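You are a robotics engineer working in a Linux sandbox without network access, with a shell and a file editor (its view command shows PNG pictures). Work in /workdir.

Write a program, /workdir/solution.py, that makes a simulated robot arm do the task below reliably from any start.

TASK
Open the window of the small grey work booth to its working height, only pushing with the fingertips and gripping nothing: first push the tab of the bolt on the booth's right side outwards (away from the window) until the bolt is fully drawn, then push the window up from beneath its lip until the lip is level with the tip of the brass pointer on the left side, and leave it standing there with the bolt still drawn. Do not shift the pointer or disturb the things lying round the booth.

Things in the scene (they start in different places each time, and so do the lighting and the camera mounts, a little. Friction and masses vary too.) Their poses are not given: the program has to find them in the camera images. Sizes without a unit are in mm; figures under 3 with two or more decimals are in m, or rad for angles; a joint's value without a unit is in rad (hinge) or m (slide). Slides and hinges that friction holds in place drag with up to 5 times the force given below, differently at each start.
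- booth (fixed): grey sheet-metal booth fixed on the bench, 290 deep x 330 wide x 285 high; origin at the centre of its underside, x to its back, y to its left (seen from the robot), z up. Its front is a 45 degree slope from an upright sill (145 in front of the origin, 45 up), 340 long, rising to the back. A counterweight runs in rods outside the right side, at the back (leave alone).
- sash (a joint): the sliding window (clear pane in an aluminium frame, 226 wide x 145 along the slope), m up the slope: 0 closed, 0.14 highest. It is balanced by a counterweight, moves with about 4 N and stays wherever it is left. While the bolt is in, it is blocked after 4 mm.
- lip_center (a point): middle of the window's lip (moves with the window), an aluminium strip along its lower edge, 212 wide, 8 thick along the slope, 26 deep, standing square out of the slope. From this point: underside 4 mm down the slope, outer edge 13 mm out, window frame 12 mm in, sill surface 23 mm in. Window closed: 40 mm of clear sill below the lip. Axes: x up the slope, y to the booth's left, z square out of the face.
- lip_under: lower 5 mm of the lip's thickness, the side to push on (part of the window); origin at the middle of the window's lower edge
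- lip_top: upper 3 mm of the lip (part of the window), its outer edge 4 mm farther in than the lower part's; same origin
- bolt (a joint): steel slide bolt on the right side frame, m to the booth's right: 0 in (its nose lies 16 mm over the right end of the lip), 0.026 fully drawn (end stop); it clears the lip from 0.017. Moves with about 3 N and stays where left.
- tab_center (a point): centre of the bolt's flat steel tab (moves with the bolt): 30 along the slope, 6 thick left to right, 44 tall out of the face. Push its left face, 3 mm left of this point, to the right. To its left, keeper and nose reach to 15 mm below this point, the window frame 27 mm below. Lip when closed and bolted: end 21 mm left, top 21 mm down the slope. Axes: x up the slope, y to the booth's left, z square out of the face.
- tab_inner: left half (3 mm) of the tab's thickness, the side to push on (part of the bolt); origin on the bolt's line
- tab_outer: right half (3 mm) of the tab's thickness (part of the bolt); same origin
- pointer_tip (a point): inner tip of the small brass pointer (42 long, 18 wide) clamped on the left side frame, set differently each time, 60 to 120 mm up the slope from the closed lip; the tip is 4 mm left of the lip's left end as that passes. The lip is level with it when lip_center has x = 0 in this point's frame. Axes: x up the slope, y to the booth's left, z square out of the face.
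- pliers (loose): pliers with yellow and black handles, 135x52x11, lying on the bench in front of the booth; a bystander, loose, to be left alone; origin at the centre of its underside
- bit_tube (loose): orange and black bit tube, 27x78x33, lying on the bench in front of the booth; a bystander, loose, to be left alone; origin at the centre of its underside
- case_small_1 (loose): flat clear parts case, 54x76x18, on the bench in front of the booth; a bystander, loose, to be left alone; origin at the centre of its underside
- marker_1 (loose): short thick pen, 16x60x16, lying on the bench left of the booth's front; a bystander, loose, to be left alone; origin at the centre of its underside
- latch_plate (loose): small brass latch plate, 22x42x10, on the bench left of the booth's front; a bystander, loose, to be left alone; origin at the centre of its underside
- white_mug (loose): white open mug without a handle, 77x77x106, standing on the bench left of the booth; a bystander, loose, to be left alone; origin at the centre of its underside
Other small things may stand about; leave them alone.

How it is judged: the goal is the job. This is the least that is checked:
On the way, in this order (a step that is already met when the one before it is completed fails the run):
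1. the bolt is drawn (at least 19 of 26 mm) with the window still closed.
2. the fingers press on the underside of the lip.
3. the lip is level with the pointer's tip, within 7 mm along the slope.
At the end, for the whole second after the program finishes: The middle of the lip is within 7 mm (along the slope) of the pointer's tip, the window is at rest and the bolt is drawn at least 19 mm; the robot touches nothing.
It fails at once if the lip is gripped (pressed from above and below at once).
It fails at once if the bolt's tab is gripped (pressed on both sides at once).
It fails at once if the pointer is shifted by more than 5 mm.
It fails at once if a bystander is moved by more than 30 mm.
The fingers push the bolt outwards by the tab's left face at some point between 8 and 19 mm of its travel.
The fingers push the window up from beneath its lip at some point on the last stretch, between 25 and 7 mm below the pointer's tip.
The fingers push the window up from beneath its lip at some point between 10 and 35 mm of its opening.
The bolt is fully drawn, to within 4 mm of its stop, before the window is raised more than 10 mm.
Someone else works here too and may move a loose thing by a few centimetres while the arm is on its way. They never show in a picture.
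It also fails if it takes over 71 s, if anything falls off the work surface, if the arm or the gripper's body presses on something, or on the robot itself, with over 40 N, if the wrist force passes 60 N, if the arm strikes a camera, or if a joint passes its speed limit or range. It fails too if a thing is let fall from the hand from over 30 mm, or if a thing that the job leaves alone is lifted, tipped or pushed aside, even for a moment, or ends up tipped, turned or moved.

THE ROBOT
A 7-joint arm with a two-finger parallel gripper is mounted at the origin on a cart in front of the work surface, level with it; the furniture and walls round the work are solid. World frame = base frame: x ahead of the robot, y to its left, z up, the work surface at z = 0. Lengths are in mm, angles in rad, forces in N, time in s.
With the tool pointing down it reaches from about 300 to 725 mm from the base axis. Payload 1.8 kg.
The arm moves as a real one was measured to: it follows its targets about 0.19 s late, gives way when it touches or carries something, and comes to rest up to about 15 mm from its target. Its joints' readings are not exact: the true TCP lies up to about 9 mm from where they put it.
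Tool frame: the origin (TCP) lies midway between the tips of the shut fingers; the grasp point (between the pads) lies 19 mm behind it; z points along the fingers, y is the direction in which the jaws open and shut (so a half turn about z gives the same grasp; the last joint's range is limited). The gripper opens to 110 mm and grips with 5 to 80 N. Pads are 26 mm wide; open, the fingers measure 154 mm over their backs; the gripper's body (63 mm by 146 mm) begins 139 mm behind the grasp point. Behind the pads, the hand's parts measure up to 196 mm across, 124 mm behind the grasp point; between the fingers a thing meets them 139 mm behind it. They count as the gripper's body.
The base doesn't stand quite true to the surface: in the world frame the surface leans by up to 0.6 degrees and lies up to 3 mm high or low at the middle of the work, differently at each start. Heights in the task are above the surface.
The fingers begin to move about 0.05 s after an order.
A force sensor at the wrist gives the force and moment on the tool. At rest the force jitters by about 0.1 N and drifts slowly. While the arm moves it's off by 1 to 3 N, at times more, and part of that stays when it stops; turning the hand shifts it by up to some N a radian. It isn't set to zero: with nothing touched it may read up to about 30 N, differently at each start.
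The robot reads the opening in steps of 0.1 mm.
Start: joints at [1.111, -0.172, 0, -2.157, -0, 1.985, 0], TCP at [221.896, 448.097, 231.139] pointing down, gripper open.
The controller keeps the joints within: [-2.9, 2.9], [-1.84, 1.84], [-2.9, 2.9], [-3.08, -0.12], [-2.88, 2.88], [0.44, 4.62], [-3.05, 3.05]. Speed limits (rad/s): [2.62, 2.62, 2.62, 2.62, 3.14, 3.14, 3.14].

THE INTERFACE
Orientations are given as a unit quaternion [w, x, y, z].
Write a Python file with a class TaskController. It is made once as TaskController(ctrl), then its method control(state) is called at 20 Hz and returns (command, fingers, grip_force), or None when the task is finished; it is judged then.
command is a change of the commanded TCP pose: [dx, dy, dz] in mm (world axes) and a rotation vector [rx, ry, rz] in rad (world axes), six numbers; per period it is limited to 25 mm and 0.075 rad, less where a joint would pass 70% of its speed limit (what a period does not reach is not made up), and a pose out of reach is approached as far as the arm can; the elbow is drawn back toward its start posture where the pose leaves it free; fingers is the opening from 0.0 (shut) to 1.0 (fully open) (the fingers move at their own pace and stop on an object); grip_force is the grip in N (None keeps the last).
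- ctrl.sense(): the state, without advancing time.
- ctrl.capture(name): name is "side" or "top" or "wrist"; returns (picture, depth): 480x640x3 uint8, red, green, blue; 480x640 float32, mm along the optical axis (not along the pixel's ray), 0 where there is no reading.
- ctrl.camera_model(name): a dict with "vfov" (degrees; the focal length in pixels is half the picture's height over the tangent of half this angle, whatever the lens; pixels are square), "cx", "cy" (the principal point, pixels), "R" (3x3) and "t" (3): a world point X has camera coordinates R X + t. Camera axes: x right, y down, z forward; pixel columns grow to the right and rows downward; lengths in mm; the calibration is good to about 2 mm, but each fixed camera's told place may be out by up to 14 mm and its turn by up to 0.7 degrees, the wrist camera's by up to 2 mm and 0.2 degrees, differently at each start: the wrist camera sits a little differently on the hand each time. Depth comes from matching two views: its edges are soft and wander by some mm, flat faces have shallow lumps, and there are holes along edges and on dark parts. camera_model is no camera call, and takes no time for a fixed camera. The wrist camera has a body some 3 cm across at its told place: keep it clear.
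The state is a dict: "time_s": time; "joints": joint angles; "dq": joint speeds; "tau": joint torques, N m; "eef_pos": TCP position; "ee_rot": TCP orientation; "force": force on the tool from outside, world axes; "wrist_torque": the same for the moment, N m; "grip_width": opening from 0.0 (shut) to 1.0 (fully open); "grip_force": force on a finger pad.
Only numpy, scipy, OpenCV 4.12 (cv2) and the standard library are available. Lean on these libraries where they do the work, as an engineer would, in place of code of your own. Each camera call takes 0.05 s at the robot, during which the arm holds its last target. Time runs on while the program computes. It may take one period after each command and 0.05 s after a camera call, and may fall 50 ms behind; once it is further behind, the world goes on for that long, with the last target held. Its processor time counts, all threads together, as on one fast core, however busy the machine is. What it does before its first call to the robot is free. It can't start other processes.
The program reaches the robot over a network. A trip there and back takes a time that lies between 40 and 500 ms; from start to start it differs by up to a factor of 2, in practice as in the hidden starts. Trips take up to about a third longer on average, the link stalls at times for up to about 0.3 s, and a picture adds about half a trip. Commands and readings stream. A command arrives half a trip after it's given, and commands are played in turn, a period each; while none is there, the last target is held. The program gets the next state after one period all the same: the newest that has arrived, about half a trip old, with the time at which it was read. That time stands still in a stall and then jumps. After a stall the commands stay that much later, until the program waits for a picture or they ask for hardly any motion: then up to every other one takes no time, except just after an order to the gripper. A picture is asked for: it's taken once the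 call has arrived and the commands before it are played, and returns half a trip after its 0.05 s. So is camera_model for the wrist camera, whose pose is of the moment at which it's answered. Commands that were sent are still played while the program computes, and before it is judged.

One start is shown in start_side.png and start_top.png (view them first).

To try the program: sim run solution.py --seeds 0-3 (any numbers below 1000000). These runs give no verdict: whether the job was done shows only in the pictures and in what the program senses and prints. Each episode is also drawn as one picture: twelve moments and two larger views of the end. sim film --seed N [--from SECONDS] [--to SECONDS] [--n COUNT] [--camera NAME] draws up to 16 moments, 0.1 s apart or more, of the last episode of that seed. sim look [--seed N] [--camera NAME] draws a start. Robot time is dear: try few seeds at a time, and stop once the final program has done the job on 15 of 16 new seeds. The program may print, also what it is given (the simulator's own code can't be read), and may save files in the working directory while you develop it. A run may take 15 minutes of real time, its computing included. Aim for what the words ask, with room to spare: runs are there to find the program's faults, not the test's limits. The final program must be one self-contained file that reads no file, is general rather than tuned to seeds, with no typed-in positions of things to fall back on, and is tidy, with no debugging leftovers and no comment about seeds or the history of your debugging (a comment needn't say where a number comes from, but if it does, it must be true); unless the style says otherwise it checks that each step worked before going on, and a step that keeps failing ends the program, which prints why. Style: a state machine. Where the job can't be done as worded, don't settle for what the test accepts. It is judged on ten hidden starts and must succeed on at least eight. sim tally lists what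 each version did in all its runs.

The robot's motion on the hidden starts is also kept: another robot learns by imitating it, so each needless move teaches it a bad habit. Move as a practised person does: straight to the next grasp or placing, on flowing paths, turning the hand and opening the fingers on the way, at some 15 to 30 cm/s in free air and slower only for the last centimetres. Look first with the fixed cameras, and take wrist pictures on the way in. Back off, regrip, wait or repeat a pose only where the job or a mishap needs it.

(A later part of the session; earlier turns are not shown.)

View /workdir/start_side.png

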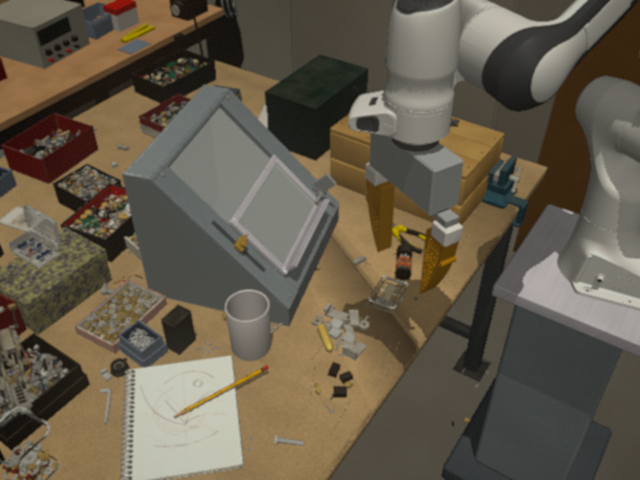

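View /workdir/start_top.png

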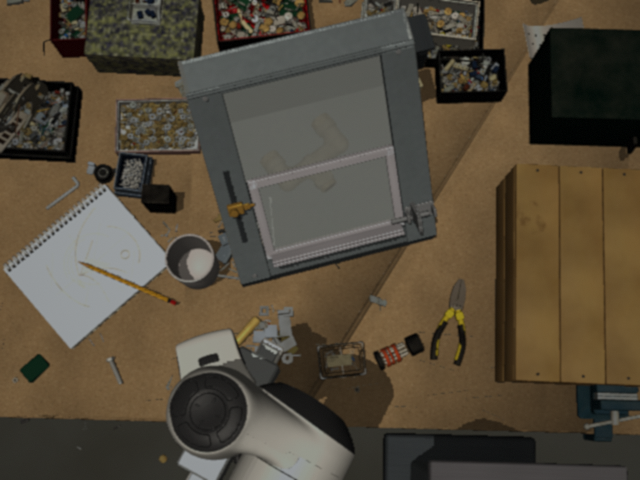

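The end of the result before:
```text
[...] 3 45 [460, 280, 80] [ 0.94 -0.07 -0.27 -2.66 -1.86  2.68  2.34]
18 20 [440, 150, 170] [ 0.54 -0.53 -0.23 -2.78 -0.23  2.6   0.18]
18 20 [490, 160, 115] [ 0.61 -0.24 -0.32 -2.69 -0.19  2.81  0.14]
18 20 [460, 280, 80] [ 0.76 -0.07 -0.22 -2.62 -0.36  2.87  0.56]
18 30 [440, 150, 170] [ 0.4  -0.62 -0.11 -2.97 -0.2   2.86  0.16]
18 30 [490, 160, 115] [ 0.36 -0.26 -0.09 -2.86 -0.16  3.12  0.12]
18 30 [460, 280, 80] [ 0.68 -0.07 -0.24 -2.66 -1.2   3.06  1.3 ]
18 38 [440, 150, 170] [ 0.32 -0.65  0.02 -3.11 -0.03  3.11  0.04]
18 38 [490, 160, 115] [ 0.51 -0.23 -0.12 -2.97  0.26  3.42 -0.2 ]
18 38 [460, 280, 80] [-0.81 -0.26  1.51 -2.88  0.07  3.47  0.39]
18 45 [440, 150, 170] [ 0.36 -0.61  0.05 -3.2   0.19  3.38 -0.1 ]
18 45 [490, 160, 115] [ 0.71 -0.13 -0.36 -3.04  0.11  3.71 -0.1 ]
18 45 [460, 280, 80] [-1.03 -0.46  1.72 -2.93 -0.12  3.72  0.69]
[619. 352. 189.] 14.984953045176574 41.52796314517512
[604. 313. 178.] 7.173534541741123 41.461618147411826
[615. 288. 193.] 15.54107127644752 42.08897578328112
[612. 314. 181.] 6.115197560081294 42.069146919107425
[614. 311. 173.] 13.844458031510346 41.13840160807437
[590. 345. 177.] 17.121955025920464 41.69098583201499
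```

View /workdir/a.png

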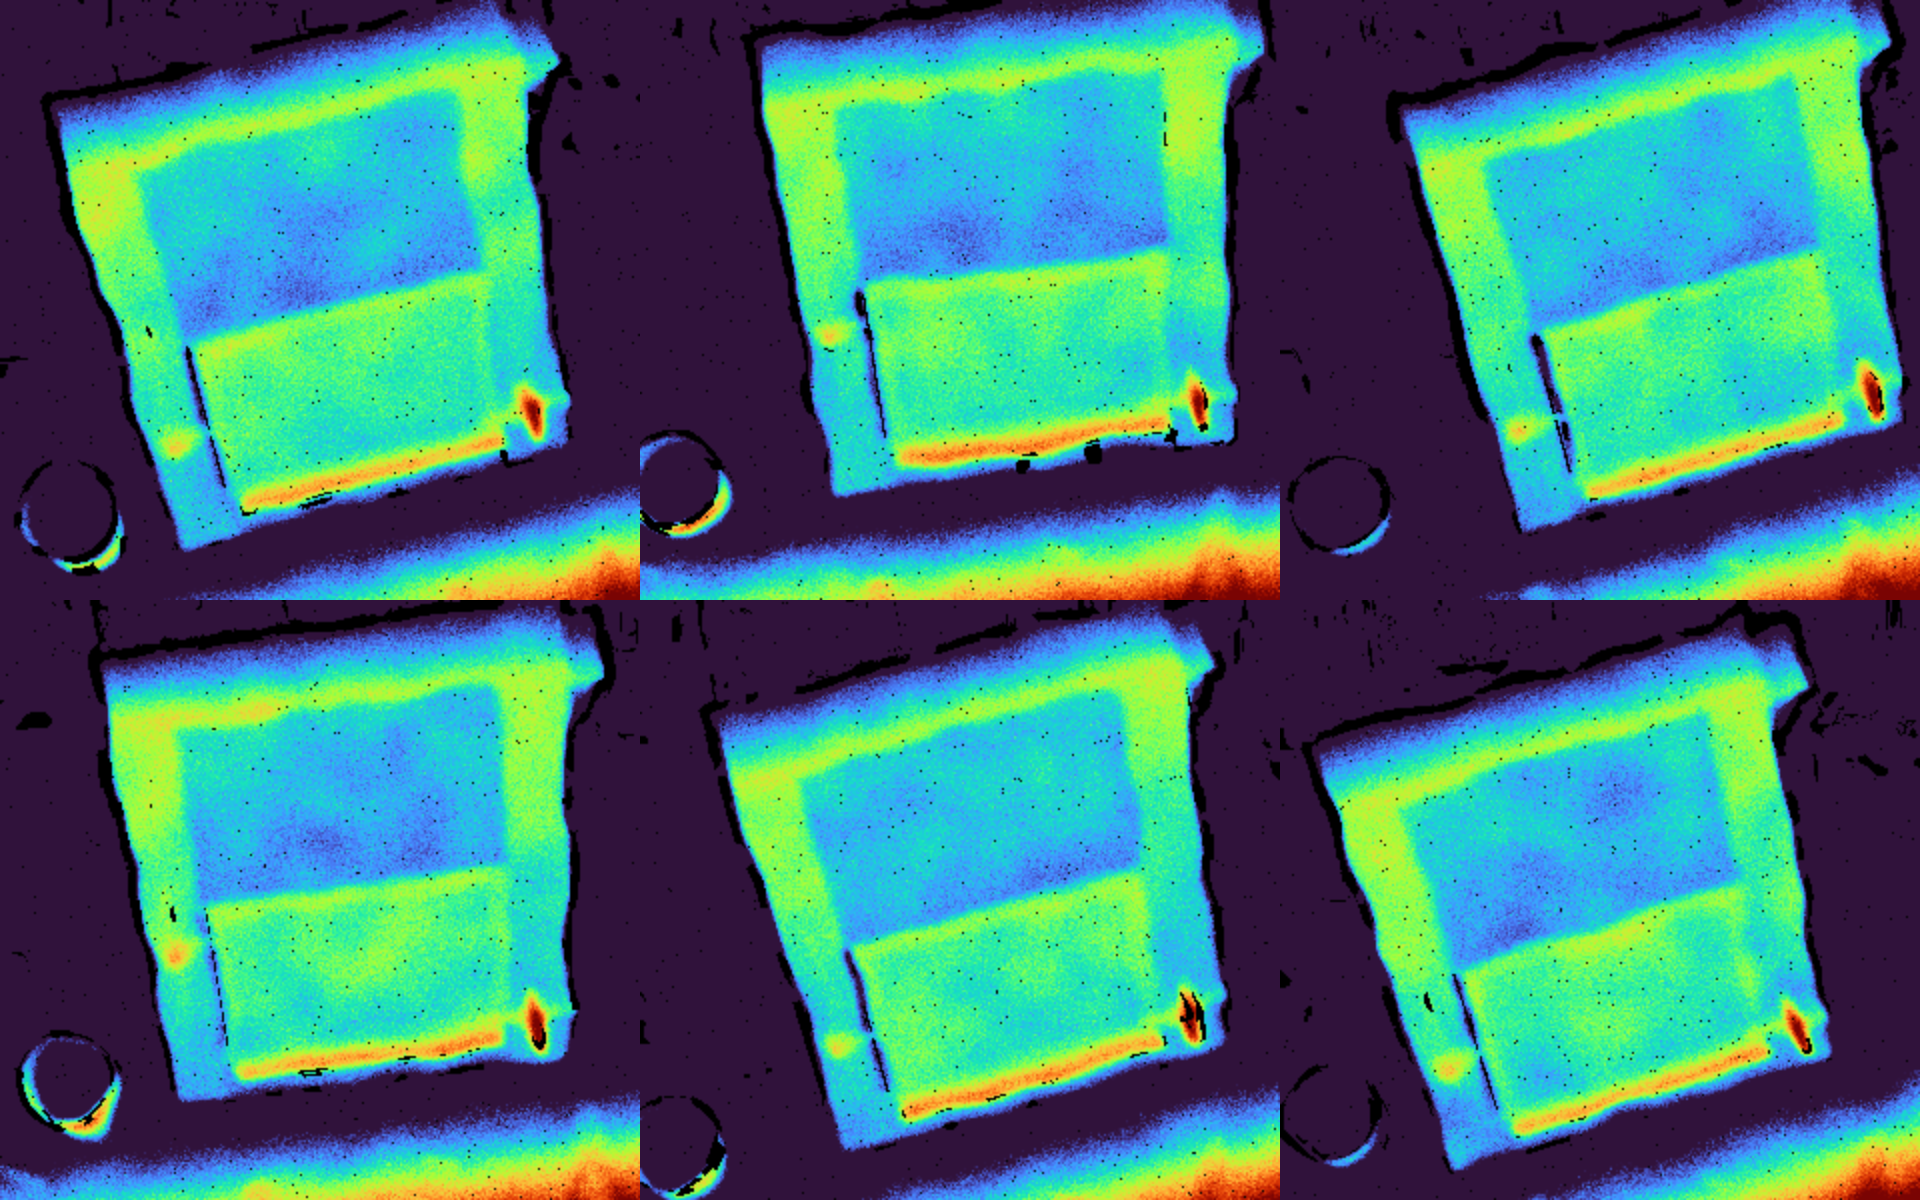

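```bash
cd /workdir; cat > probe.py <<'E'
import numpy as np, cv2, pickle
from scipy import ndimage as ni
from scipy.spatial.transform import Rotation as Ro
def cloud(depth,m):
    f=240/np.tan(np.radians(m['vfov'])/2)
    v,u=np.mgrid[:480,:640]
    P=np.stack([(u-m['cx'])/f*depth,(v-m['cy'])/f*depth,depth],-1)
    return (P-m['t'])@m['R']
def axes(yaw): return Ro.from_euler('ZY',[yaw,-np.pi/4]).as_matrix()
def fit(de,m):
    P=cloud(de,m);ok=(de>0).astype(np.float32)
    S=cv2.GaussianBlur((P*ok[...,None]).astype(np.float32),(0,0),3)/np.maximum(cv2.GaussianBlur(ok,(0,0),3),1e-3)[...,None]
    N=np.cross(np.gradient(S,axis=0),np.gradient(S,axis=1));N/=np.linalg.norm(N,axis=2,keepdims=True)+1e-9
    k=(abs(N[...,2]-.707)<.17)&(N[...,0]<-.35)&(S[...,2]>30)&(S[...,2]<260)
    l,n=ni.label(k);k=(l==np.argmax(np.bincount(l.ravel())[1:])+1)&(de>0)
    Q=P[k];c=Q.mean(0);n=np.linalg.eigh(np.cov(Q.T))[1][:,0];n*=np.sign(n[2])
    yaw=np.arctan2(-n[1],-n[0]);R=axes(yaw)
    c=c+R[:,1]*np.mean(np.percentile((Q-c)@R[:,1],[2,98]))
    F=(P[(de>0)&(P[...,2]>60)]-c)@R
    L=F[(abs(F[:,1])<90)&(F[:,2]>18)&(F[:,2]<50)&(F[:,0]<0)&(F[:,0]>-220)]
    a,b=np.polyfit(L[:,1],L[:,0],1)
    o=c+R@[b,0,np.percentile(L[:,2],90)-13]
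    return o,yaw-np.arctan(a)
class TaskController:
    def __init__(s,c): s.c=c;s.g=s.run();s.log=[];s.pics=[]
    def control(s,st):
        s.st=st
        try: r=next(s.g)
        except StopIteration:
            pickle.dump((s.o,s.yaw,s.log,s.pics),open('/workdir/data/p%d.pkl'%s.o[1],'wb'));return None
        s.log.append((st,s.p.copy(),s.R.as_quat()))
        return r,0.,20
    def move(s,p,R,T):
        p0,R0=s.p.copy(),s.R;rv=(R*R0.inv()).as_rotvec();n=int(T*20);b=0
        for i in range(1,n+1):
            u=i/n;a=u*u*(3-2*u);d=np.r_[p-p0,rv]*(a-b);b=a;s.p=s.p+d[:3];s.R=Ro.from_rotvec(d[3:])*s.R;yield d
    def hold(s,n):
        for i in range(n): yield np.zeros(6)
    def pic(s):
        s.pics.append((s.c.capture('wrist'),s.c.sense(),s.c.camera_model('wrist'),s.c.sense()))
    def run(s):
        s.p=s.st['eef_pos'].copy();s.R=Ro.from_quat(s.st['ee_rot'],scalar_first=True)
        s.o,s.yaw=o,yaw=fit(s.c.capture('top')[1],s.c.camera_model('top'));A=axes(yaw);print(o,yaw)
        R=Ro.from_euler('ZYX',[yaw,-np.radians(25),np.pi])
        for f,T in (([30,-95,80],2.2),([25,-100,55],.6),([25,-140,55],1.5),([-25,0,50],1),([60,0,50],2)):
            yield from s.move(o+A@f,R,T);yield from s.hold(20);s.pic()
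E
sim run probe.py --seeds 0-1; ls data pics
```

```text
seed 0: ran (16.04 s, 0.05 s of it while the program computed)
  peaks (forces smoothed over 0.04 s; joint_speed as a share of its limit): {'wrist_N': 1.24, 'joint_speed': 0.26}
  printed:
    [499.67230062 320.53865699  92.30934492] 0.2205869769711265
seed 1: ran (15.84 s, 0.05 s of it while the program computed)
  peaks (forces smoothed over 0.04 s; joint_speed as a share of its limit): {'wrist_N': 1.21, 'joint_speed': 0.26}
  printed:
    [480.98718977 297.0117532   83.92058447] 0.12902732625497013
seed 0 drawn, picture: /workdir/pics/film_8_0.png
seed 1 drawn, picture: /workdir/pics/film_8_1.png
2 run
data:
p297.pkl
p320.pkl
s0.pkl
s1.pkl
s2.pkl
s3.pkl
s4.pkl
s5.pkl

pics:
film_8_0.png
film_8_1.png
```

```bash
cd /workdir; python3 -c "import matplotlib" ; cat > v.py <<'E'
from probe import *
for fn in ('p297','p320'):
    o,yaw,log,pics=pickle.load(open(f'data/{fn}.pkl','rb'));A=axes(yaw)
    rows=[]
    for (im,de),s0,m,s1 in pics:
        F=(cloud(de,m)-o)@A
        h=cv2.applyColorMap(np.clip((F[...,2]+35)/85*255,0,255).astype(np.uint8),cv2.COLORMAP_TURBO);h[de==0]=0
        rows.append(np.vstack([im[...,::-1],h]));print(s0['time_s'],s1['time_s'])
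    cv2.imwrite('a.png',np.hstack(rows[:3]));cv2.imwrite('b.png',np.hstack(rows[3:]))
    if fn=='p320':
      for st,p,q in log[::4]:
        print('%.2f'%st['time_s'],((p-o)@A).round(1),((st['eef_pos']-p)@A).round(1),np.degrees((Ro.from_quat(st['ee_rot'],scalar_first=True)*Ro.from_quat(q).inv()).as_rotvec()).round(1),((st['force']-log[0][0]['force'])@A).round(1),st['joints'].round(2),round(st['grip_width'],2))
E
python3 v.py
```

View /workdir/a.png

View /workdir/b.png

View /workdir/pics/film_8_0.png

```text
3.6833 3.8
5.675 5.8083
8.55 8.6833
10.9667 11.0833
14.3833 14.4833
3.725 3.8833
5.775 5.9083
8.7 8.825
11.1167 11.2667
14.55 14.6833
0.00 [-72.6 185.1 270. ] [-0.2  0.4  0.3] [-0.   0.   0.1] [0. 0. 0.] [ 1.11 -0.17 -0.   -2.16 -0.    1.99  0.  ] 1.0
0.44 [-69.1 175.5 263.5] [-3.7 10.   6.8] [-0.6  0.7  1.8] [-0.2  0.   0.2] [ 1.11 -0.17 -0.   -2.16 -0.    1.99  0.  ] 1.0
0.64 [-61.6 155.1 249.7] [-10.7  29.9  20.2] [-1.7  2.2  5.3] [-0.2  0.5  0.4] [ 1.11 -0.17 -0.   -2.16  0.    1.99 -0.  ] 0.43
0.84 [-51.2 126.5 230.3] [-17.3  52.1  33.3] [-3.1  4.3  9.1] [-0.2  0.5  0.5] [ 1.1  -0.17 -0.01 -2.16 -0.    1.99  0.01] 0.01
1.02 [-38.6  92.3 207. ] [-21.8  70.5  40.6] [-4.1  5.8 12. ] [ 0.9  0.9 -0.9] [ 1.08 -0.19 -0.03 -2.2  -0.01  2.03  0.03] 0.0
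1.24 [-24.9  54.8 181.6] [-22.5  76.7  42.5] [-4.6  6.4 13.2] [0.  0.8 0.1] [ 1.03 -0.24 -0.05 -2.28 -0.04  2.11  0.07] 0.0
1.45 [-10.9  16.8 155.8] [-22.2  77.5  43.4] [-4.7  6.5 13.6] [ 0.4 -0.9 -0.1] [ 0.97 -0.29 -0.07 -2.37 -0.08  2.2   0.13] 0.0
1.63 [  2.3 -19.4 131.3] [-24.1  79.9  46.3] [-4.8  6.8 14.3] [ 1.5 -0.6  0.2] [ 0.91 -0.33 -0.09 -2.44 -0.12  2.28  0.18] 0.0
1.83 [ 13.9 -51.2 109.7] [-22.4  74.1  42.9] [-4.4  6.3 13.4] [ 1.1 -0.6 -0.4] [ 0.84 -0.36 -0.1  -2.51 -0.16  2.38  0.24] 0.0
2.03 [ 23.  -76.   92.9] [-18.9  61.1  35.4] [-3.8  5.3 11.4] [ 2.  -1.1 -1.1] [ 0.76 -0.36 -0.12 -2.57 -0.21  2.49  0.3 ] 0.0
2.21 [ 28.6 -91.3  82.5] [-14.7  46.8  29.3] [-2.9  4.3  9. ] [ 0.8 -1.4  0.4] [ 0.69 -0.36 -0.12 -2.61 -0.24  2.57  0.35] 0.0
2.42 [ 30. -95.  80.] [-5.9 21.2 16.7] [-1.5  2.3  4.6] [ 1.4 -1.8 -0.6] [ 0.62 -0.35 -0.12 -2.63 -0.27  2.65  0.41] 0.0
2.62 [ 30. -95.  80.] [-0.8  4.   6.2] [-0.5  1.3  1.7] [ 1.7 -2.2 -0.6] [ 0.57 -0.34 -0.12 -2.64 -0.29  2.7   0.44] 0.0
2.83 [ 30. -95.  80.] [ 0.2 -1.9  1.3] [-0.3  1.   0.5] [ 1.6 -1.9 -0.5] [ 0.55 -0.32 -0.11 -2.64 -0.29  2.72  0.45] 0.0
3.03 [ 30. -95.  80.] [ 0.3 -1.   1.2] [-0.4  0.9  0.5] [ 1.8 -1.8 -0.4] [ 0.54 -0.32 -0.1  -2.64 -0.29  2.72  0.46] 0.0
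3.24 [ 30. -95.  80.] [ 0.7 -1.3  1.3] [-0.5  0.7  0.5] [ 1.7 -1.7 -0.4] [ 0.53 -0.32 -0.08 -2.64 -0.29  2.72  0.46] 0.0
3.43 [ 29.9 -95.1  79.5] [ 1.2 -1.9  1.7] [-0.7  0.6  0.5] [ 1.7 -1.7 -0.3] [ 0.52 -0.32 -0.08 -2.64 -0.29  2.72  0.46] 0.0
4.09 [ 28.1 -96.9  70.6] [ 3.6 -1.1 10.5] [-0.9  0.5  0.4] [ 1.6 -1.5 -0.3] [ 0.51 -0.32 -0.06 -2.64 -0.29  2.72  0.46] 0.0
4.26 [ 25.8 -99.2  58.9] [ 6.3  1.1 21.7] [-0.9  0.4  0.4] [ 2.  -1.9 -0.1] [ 0.5  -0.32 -0.06 -2.64 -0.29  2.72  0.46] 0.0
4.48 [  25. -100.   55.] [ 5.8  0.4 18.1] [-0.6  0.2  0.2] [ 1.9 -1.4 -0. ] [ 0.49 -0.3  -0.05 -2.64 -0.29  2.75  0.46] 0.0
4.66 [  25. -100.   55.] [ 1.1 -1.6  8.3] [-0.4  0.4 -0. ] [ 1.8 -2.1 -0.5] [ 0.48 -0.27 -0.05 -2.64 -0.29  2.78  0.46] 0.0
4.89 [  25. -100.   55.] [-3.8 -2.8  1.8] [-0.5  0.7 -0.1] [ 1.6 -1.8 -0.7] [ 0.46 -0.25 -0.04 -2.64 -0.29  2.8   0.46] 0.0
5.09 [  25. -100.   55.] [-3.8 -2.6  1.6] [-0.5  0.6 -0.1] [ 1.8 -1.7 -0.3] [ 0.46 -0.25 -0.04 -2.64 -0.29  2.8   0.46] 0.0
5.28 [  25. -100.   55.] [-3.6 -2.8  1.6] [-0.6  0.5 -0. ] [ 1.7 -1.9 -0.1] [ 0.45 -0.25 -0.03 -2.64 -0.29  2.8   0.46] 0.0
5.48 [  25.  -100.1   55. ] [-3.4 -2.9  1.6] [-0.7  0.5 -0. ] [ 1.8 -1.8 -0.2] [ 0.45 -0.25 -0.02 -2.64 -0.29  2.8   0.46] 0.0
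6.10 [  25. -103.   55.] [-3.1 -0.6  1.5] [-0.8  0.4 -0.1] [ 1.9 -1.6 -0.2] [ 0.44 -0.25 -0.01 -2.64 -0.29  2.8   0.46] 0.0
6.31 [  25.  -108.6   55. ] [-3.1  4.8  1.5] [-0.7  0.4 -0.1] [ 1.6 -1.6 -0.2] [ 0.43 -0.25 -0.01 -2.64 -0.29  2.8   0.46] 0.0
6.51 [  25. -116.   55.] [-2.6  9.7  1.1] [-0.7  0.5 -0.4] [ 1.4 -1.7  0.1] [ 0.43 -0.25 -0.01 -2.64 -0.29  2.8   0.45] 0.0
6.66 [  25. -124.   55.] [-2.1 14.4  0.7] [-0.7  0.5 -0.4] [ 2.1 -1.5 -0.4] [ 0.42 -0.25 -0.01 -2.64 -0.28  2.8   0.44] 0.0
6.90 [  25.  -131.4   55. ] [-0.9 14.6 -0.2] [-0.7  0.5 -0.4] [ 2.1 -1.6  0.4] [ 0.41 -0.25 -0.02 -2.64 -0.27  2.8   0.42] 0.0
7.11 [  25. -137.   55.] [ 0.5 11.9 -1.2] [-0.8  0.5 -0.5] [ 1.8 -1.3 -0.1] [ 0.4  -0.25 -0.03 -2.64 -0.26  2.81  0.39] 0.0
7.31 [  25.  -139.9   55. ] [ 1.4  7.4 -2.1] [-0.8  0.6 -0.5] [ 1.9 -1.9 -0.5] [ 0.4  -0.25 -0.04 -2.64 -0.25  2.81  0.36] 0.0
7.48 [  25. -140.   55.] [ 1.4  2.7 -2.6] [-0.8  0.6 -0.5] [ 1.9 -1.7 -0.5] [ 0.39 -0.25 -0.04 -2.65 -0.24  2.81  0.34] 0.0
7.67 [  25. -140.   55.] [ 1.2 -0.2 -3. ] [-0.8  0.7 -0.4] [ 1.8 -1.6 -0.4] [ 0.39 -0.25 -0.04 -2.65 -0.23  2.81  0.33] 0.0
7.89 [  25. -140.   55.] [ 1.2 -1.  -3.1] [-0.8  0.7 -0.4] [ 2.1 -1.6 -0.5] [ 0.39 -0.25 -0.04 -2.65 -0.23  2.81  0.33] 0.0
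8.10 [  25. -140.   55.] [ 1.3 -1.4 -3.1] [-0.7  0.7 -0.4] [ 2.2 -1.4 -0.5] [ 0.39 -0.25 -0.04 -2.65 -0.22  2.81  0.32] 0.0
8.31 [  25. -140.   55.] [ 1.3 -1.8 -3.2] [-0.7  0.7 -0.4] [ 1.9 -1.7 -0.2] [ 0.38 -0.25 -0.04 -2.65 -0.22  2.81  0.32] 0.0
8.92 [  22.  -131.5   54.7] [  4.3 -10.2  -2.9] [-0.7  0.7 -0.4] [ 1.9 -1.7 -0.3] [ 0.37 -0.25 -0.03 -2.65 -0.21  2.81  0.31] 0.0
9.12 [  10.9 -100.6   53.6] [ 15.4 -41.   -1.8] [-0.7  0.7 -0.4] [ 1.9 -2.1 -0.3] [ 0.37 -0.25 -0.03 -2.65 -0.21  2.81  0.31] 0.0
9.30 [ -3.7 -59.5  52.1] [ 28.1 -75.3   0.1] [-0.8  0.6  0.2] [ 2.  -3.2 -0.5] [ 0.37 -0.25 -0.01 -2.65 -0.21  2.82  0.32] 0.0
9.53 [-17.2 -21.9  50.8] [ 30.4 -77.5   3.8] [-0.4  0.7  0.4] [ 2.  -2.2 -0.4] [ 0.35 -0.24  0.08 -2.66 -0.23  2.83  0.41] 0.0
9.71 [-24.6  -1.   50. ] [ 23.1 -59.1   5.7] [-0.5  0.6  0.6] [ 1.5 -1.3 -0.3] [ 0.34 -0.22  0.18 -2.67 -0.29  2.84  0.55] 0.0
9.92 [-25.  -0.  50.] [  4.2 -23.9   6.3] [-0.7  0.6  0.6] [ 1.  -0.8 -0.5] [ 0.33 -0.2   0.27 -2.66 -0.38  2.85  0.72] 0.0
10.12 [-25.  -0.  50.] [-4.3 -4.2  5.4] [-0.6  0.6  0.5] [ 1.6 -0.9 -0.7] [ 0.33 -0.17  0.31 -2.65 -0.44  2.85  0.81] 0.0
10.30 [-25.  -0.  50.] [-3.9 -2.2  3.5] [-0.6  0.6  0.3] [ 2.  -2.1 -0.3] [ 0.33 -0.16  0.31 -2.64 -0.45  2.85  0.83] 0.0
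10.53 [-25.  -0.  50.] [-2.7 -3.2  2.7] [-0.6  0.5  0.2] [ 1.8 -1.7 -0.1] [ 0.33 -0.16  0.31 -2.64 -0.46  2.85  0.83] 0.0
10.72 [-25.  -0.  50.] [-1.9 -5.3  2.1] [-0.7  0.4  0.1] [ 2.1 -1.9 -0. ] [ 0.33 -0.16  0.31 -2.64 -0.46  2.85  0.83] 0.0
11.36 [-23.6  -0.   50. ] [-3.  -5.6  1.9] [-0.6  0.3  0.1] [ 1.6 -1.6 -0.1] [ 0.35 -0.16  0.28 -2.64 -0.47  2.85  0.84] 0.0
11.56 [-18.1  -0.   50. ] [-8.5 -5.6  1.9] [-0.6  0.3  0.1] [ 1.7 -1.8  0. ] [ 0.35 -0.16  0.28 -2.64 -0.47  2.85  0.84] 0.0
11.77 [-9.3 -0.  50. ] [-15.1  -5.1   1.9] [-0.5  0.2  0. ] [ 1.5 -2.  -0.1] [ 0.36 -0.16  0.27 -2.64 -0.47  2.85  0.84] 0.0
11.97 [ 1.9 -0.  50. ] [-20.   -4.    1.6] [-0.1 -0.1 -0.1] [ 1.5 -1.8 -0.4] [ 0.37 -0.16  0.26 -2.63 -0.47  2.85  0.84] 0.0
12.13 [14.3 -0.  50. ] [-23.9  -2.5   1. ] [ 0.4 -0.5 -0.2] [ 1.4 -1.9 -0.4] [ 0.38 -0.15  0.25 -2.61 -0.47  2.85  0.84] 0.0
12.36 [27. -0. 50.] [-22.9  -2.4   0.2] [ 0.6 -0.9 -0.2] [ 1.7 -1.6 -0.6] [ 0.39 -0.15  0.23 -2.59 -0.46  2.83  0.82] 0.0
12.56 [38.9 -0.  50. ] [-21.9  -2.9   0.2] [ 0.5 -1.  -0.2] [ 1.8 -1.3 -0.3] [ 0.41 -0.15  0.21 -2.56 -0.44  2.81  0.79] 0.0
12.76 [49.  0. 50.] [-19.1  -3.    0.3] [ 0.5 -1.1 -0.3] [ 1.9 -1.7  0.1] [ 0.42 -0.14  0.19 -2.53 -0.42  2.79  0.76] 0.0
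12.95 [56.3  0.  50. ] [-14.9  -3.1   0.3] [ 0.5 -1.1 -0.3] [ 1.9 -2.1  0.1] [ 0.43 -0.14  0.18 -2.5  -0.4   2.77  0.74] 0.0
13.16 [59.8  0.  50. ] [-7.7 -3.2  0.2] [ 0.5 -1.2 -0.3] [ 2.2 -1.9 -0.1] [ 0.44 -0.13  0.17 -2.47 -0.39  2.75  0.72] 0.0
13.37 [60.  0. 50.] [-0.3 -3.  -0.1] [ 0.5 -1.2 -0.3] [ 1.9 -1.7 -0.1] [ 0.45 -0.12  0.16 -2.45 -0.38  2.73  0.71] 0.0
13.54 [60.  0. 50.] [ 2.9 -2.7 -0.5] [ 0.5 -1.2 -0.2] [ 1.9 -1.5  0. ] [ 0.45 -0.12  0.15 -2.44 -0.37  2.73  0.7 ] 0.0
13.75 [60.  0. 50.] [ 3.1 -2.3 -0.8] [ 0.5 -1.1 -0.2] [ 1.8 -1.8 -0. ] [ 0.46 -0.12  0.14 -2.44 -0.37  2.73  0.7 ] 0.0
13.97 [60.  0. 50.] [ 2.7 -2.1 -0.9] [ 0.5 -1.1 -0.2] [ 1.8 -1.8  0.1] [ 0.47 -0.12  0.14 -2.44 -0.37  2.73  0.7 ] 0.0
14.17 [60.  0. 50.] [ 2.7 -2.  -0.9] [ 0.5 -1.1 -0.2] [ 1.9 -1.6 -0.1] [ 0.47 -0.12  0.13 -2.44 -0.37  2.73  0.7 ] 0.0
Traceback (most recent call last):
  File "<string>", line 1, in <module>
    import matplotlib
ModuleNotFoundError: No module named 'matplotlib'
```

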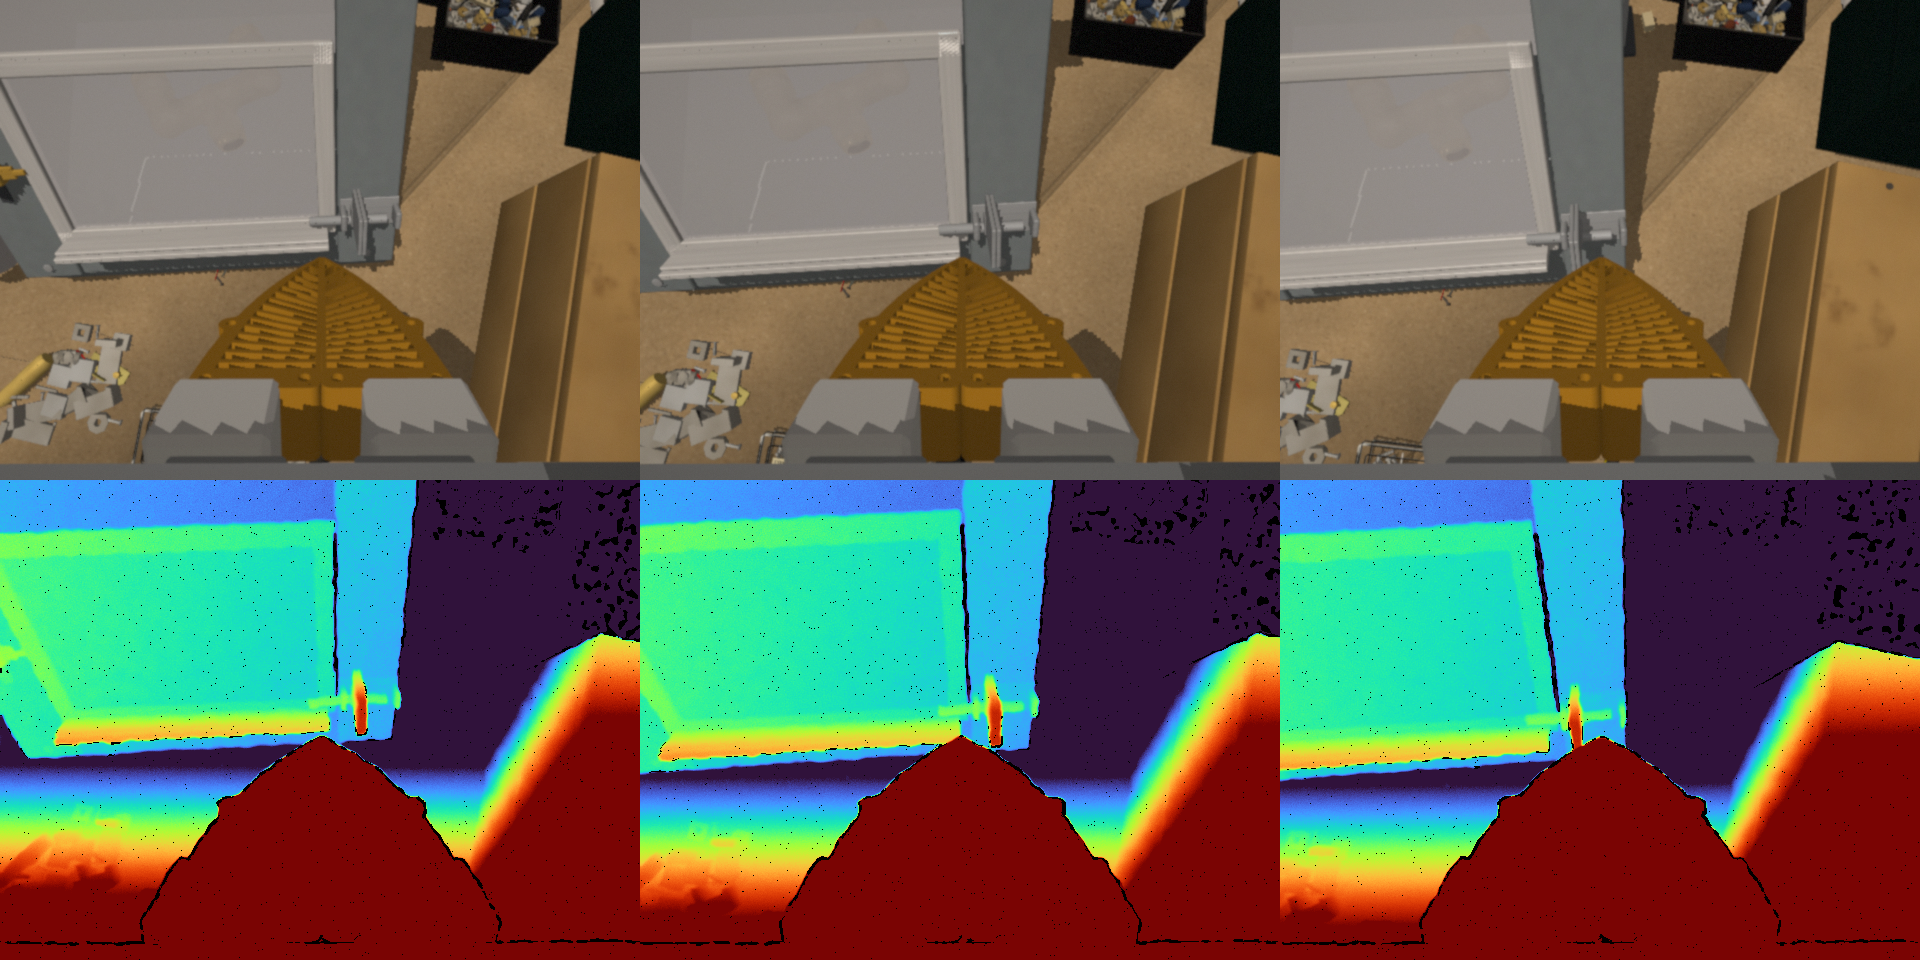

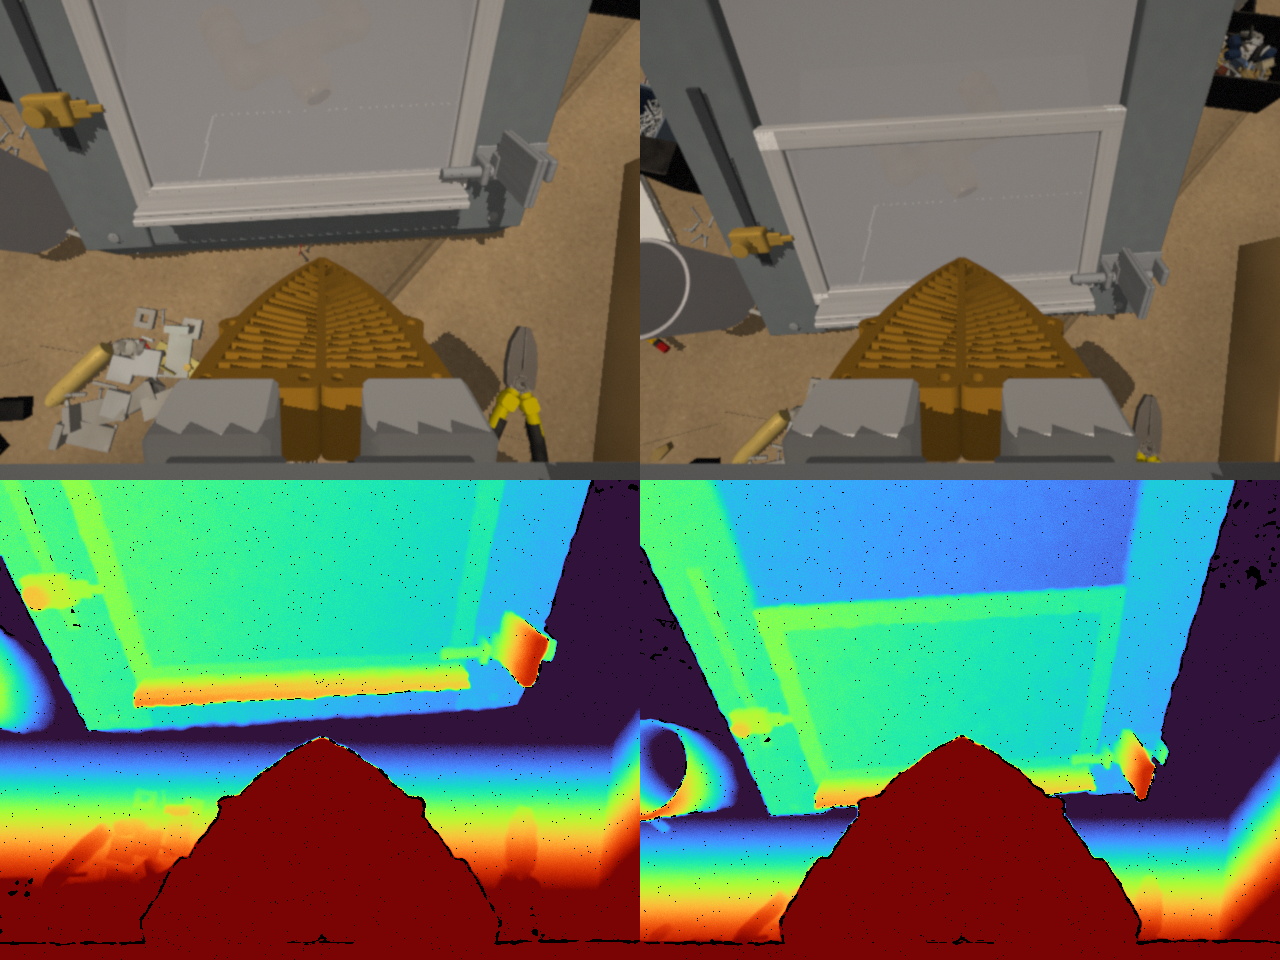

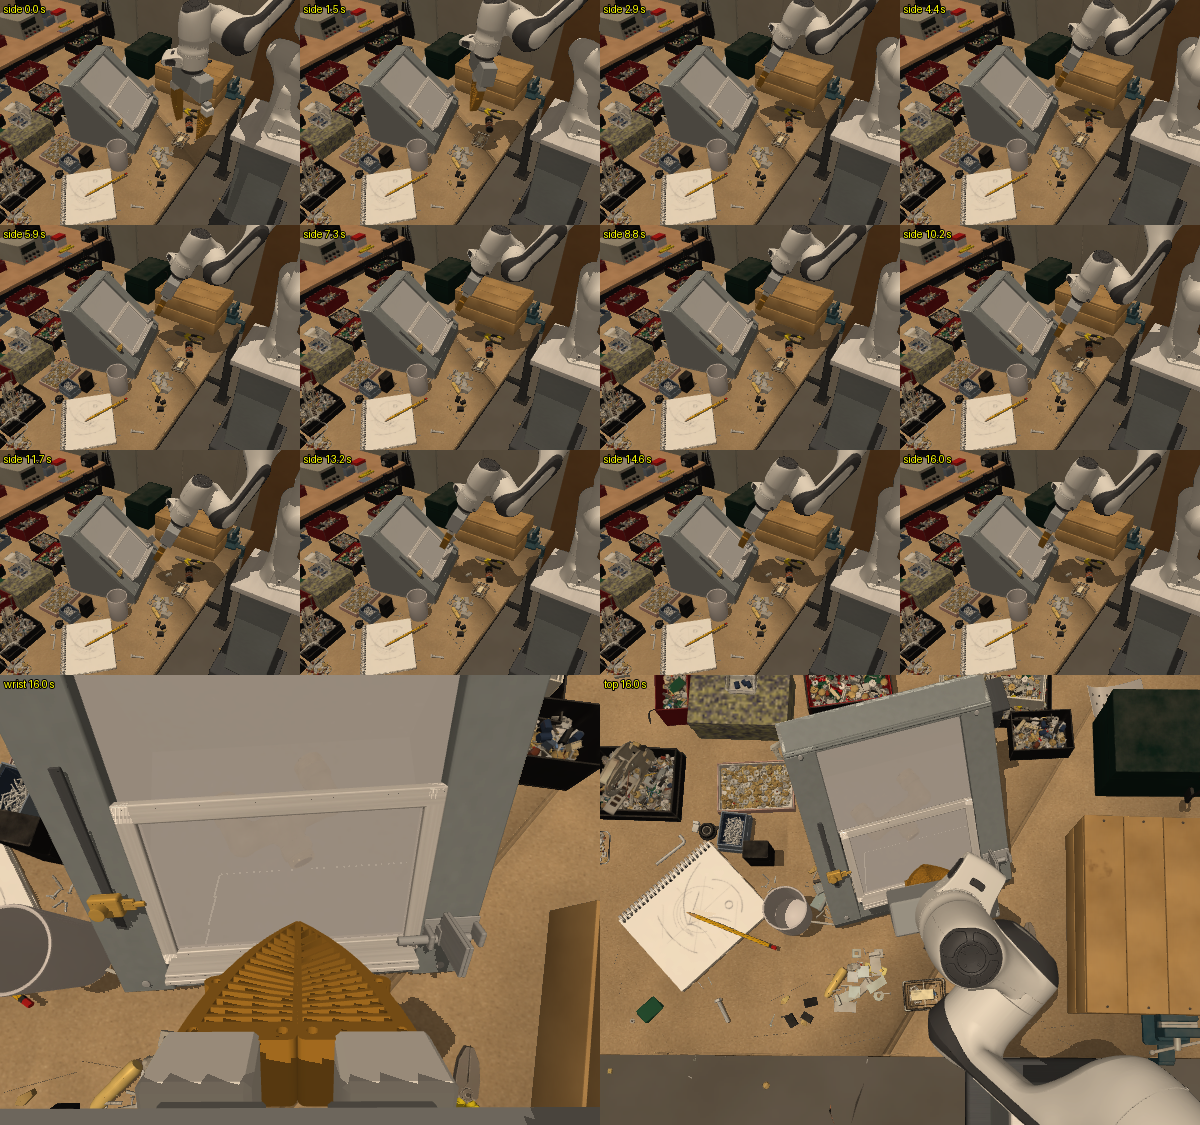

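```bash
cd /workdir; cat > v2.py <<'E'
from probe import *
def refine(P,o,A):
    for it in range(3):
        F=(P-o)@A
        Q=F[(F[:,0]>35)&(F[:,0]<110)&(abs(F[:,1])<75)&(abs(F[:,2]+15)<20)]
        c=Q.mean(0);n=np.linalg.eigh(np.cov(Q.T))[1][:,0];n*=np.sign(n[2])
        o=o+A@c;A=A@Ro.align_vectors(n,[0,0,1])[0].as_matrix();o=o-A@[c[0],c[1],-15]
        F=(P-o)@A
        L=F[(abs(F[:,0])<20)&(abs(F[:,1])<75)&(F[:,2]>-5)&(F[:,2]<5)]
        a,b=np.polyfit(L[:,1],L[:,0],1)
        o=o+A[:,0]*(b-4);A=A@Ro.from_euler('z',-np.arctan(a)).as_matrix()
        F=(P-o)@A
        L=F[(abs(F[:,0])<7)&(abs(F[:,1])<135)&(F[:,2]>-5)&(F[:,2]<15)]
        e=np.percentile(L[:,1],[.3,99.7]);o=o+A[:,1]*(e[0]+106)
    return o,A,e
def sc(a,b,ra,rb,col=None,k=6):
    im=np.full((int((rb[1]-rb[0])*k),int((ra[1]-ra[0])*k),3),255,np.uint8)
    for g in range(-300,300,10):
        c=(0,0,255) if g==0 else (210,210,210)
        x=int((g-ra[0])*k);y=int((rb[1]-g)*k)
        cv2.line(im,(x,0),(x,2000),c);cv2.line(im,(0,y),(2000,y),c)
        cv2.putText(im,str(g),(x,12),0,.4,(0,0,0));cv2.putText(im,str(g),(0,y),0,.4,(0,0,0))
    x=((a-ra[0])*k).astype(int);y=((rb[1]-b)*k).astype(int);m=(x>=0)&(y>=0)&(x<im.shape[1])&(y<im.shape[0])
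    im[y[m],x[m]]=(120,0,0) if col is None else col[m]
    return im
if __name__=='__main__':
  rows=[]
  for fn in ('p297','p320'):
    o0,yaw,log,pics=pickle.load(open(f'data/{fn}.pkl','rb'))
    for i,((im,de),s0,m,s1) in enumerate(pics):
        P=cloud(de,m)[de>0];C=im[de>0][:,::-1];o,A,e=refine(P,o0,axes(yaw))
        print(((o-o0)@A).round(1),Ro.from_matrix(A).as_euler('ZYX',degrees=True).round(2),e.round(1))
        F=(P-o)@A
        if i in (0,3):
            T=(P-s1['eef_pos'])@Ro.from_quat(s1['ee_rot'],scalar_first=True).as_matrix()
            k1=abs(F[:,1])<70;k2=(F[:,0]>8)&(F[:,0]<45);k3=(F[:,1]<-118);k4=(F[:,2]>-10);k5=abs(T[:,1])<12
            rows.append(np.hstack([sc(F[k1,0],F[k1,2],(-40,40),(-30,45),k=5),sc(F[k2,1],F[k2,2],(-170,-80),(-30,45),k=5),sc(F[k3,0],F[k3,2],(-10,60),(-30,45),k=5),sc(F[k4,1],F[k4,0],(95,160),(55,130),C[k4],k=5), sc(T[k5,0],-T[k5,2],(-30,30),(-5,70),k=5) if i else sc(T[:,1],-T[:,2],(-30,30),(-5,70),k=5)]))
  cv2.imwrite('a.png',np.vstack(rows))
E
python3 v2.py
```

View /workdir/a.png

```text
[ 13.4 -16.9  -0.9] [  7.94 -45.41  -0.61] [-106.   110.4]
[ 12.1 -37.4  -0.4] [  9.16 -45.37  -1.31] [-106.2  129.8]
[ 11.8 -29.4  -0.2] [  8.46 -45.19  -0.84] [-106.4  115.7]
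[ 12.6 -17.2   0.4] [  7.61 -45.36   0.14] [-107.5  111.7]
[ 13.9 -43.1  -0.7] [  8.93 -45.48  -1.27] [-107.1  133.5]
[  0.1 -18.1   8.2] [ 17.29 -45.95  -1.07] [-106.   129.4]
[ -0.2 -17.    8.5] [ 16.81 -45.94  -0.6 ] [-106.   128.7]
[ -1.3 -13.5   8.4] [ 16.42 -45.88  -0.38] [-106.3  102.5]
[-0.3  1.9  9. ] [ 16.19 -45.94   0.17] [-106.9  110.4]
[  6.9 -20.4   8.2] [ 12.08 -45.84   2.59] [-105.9  129.1]
```

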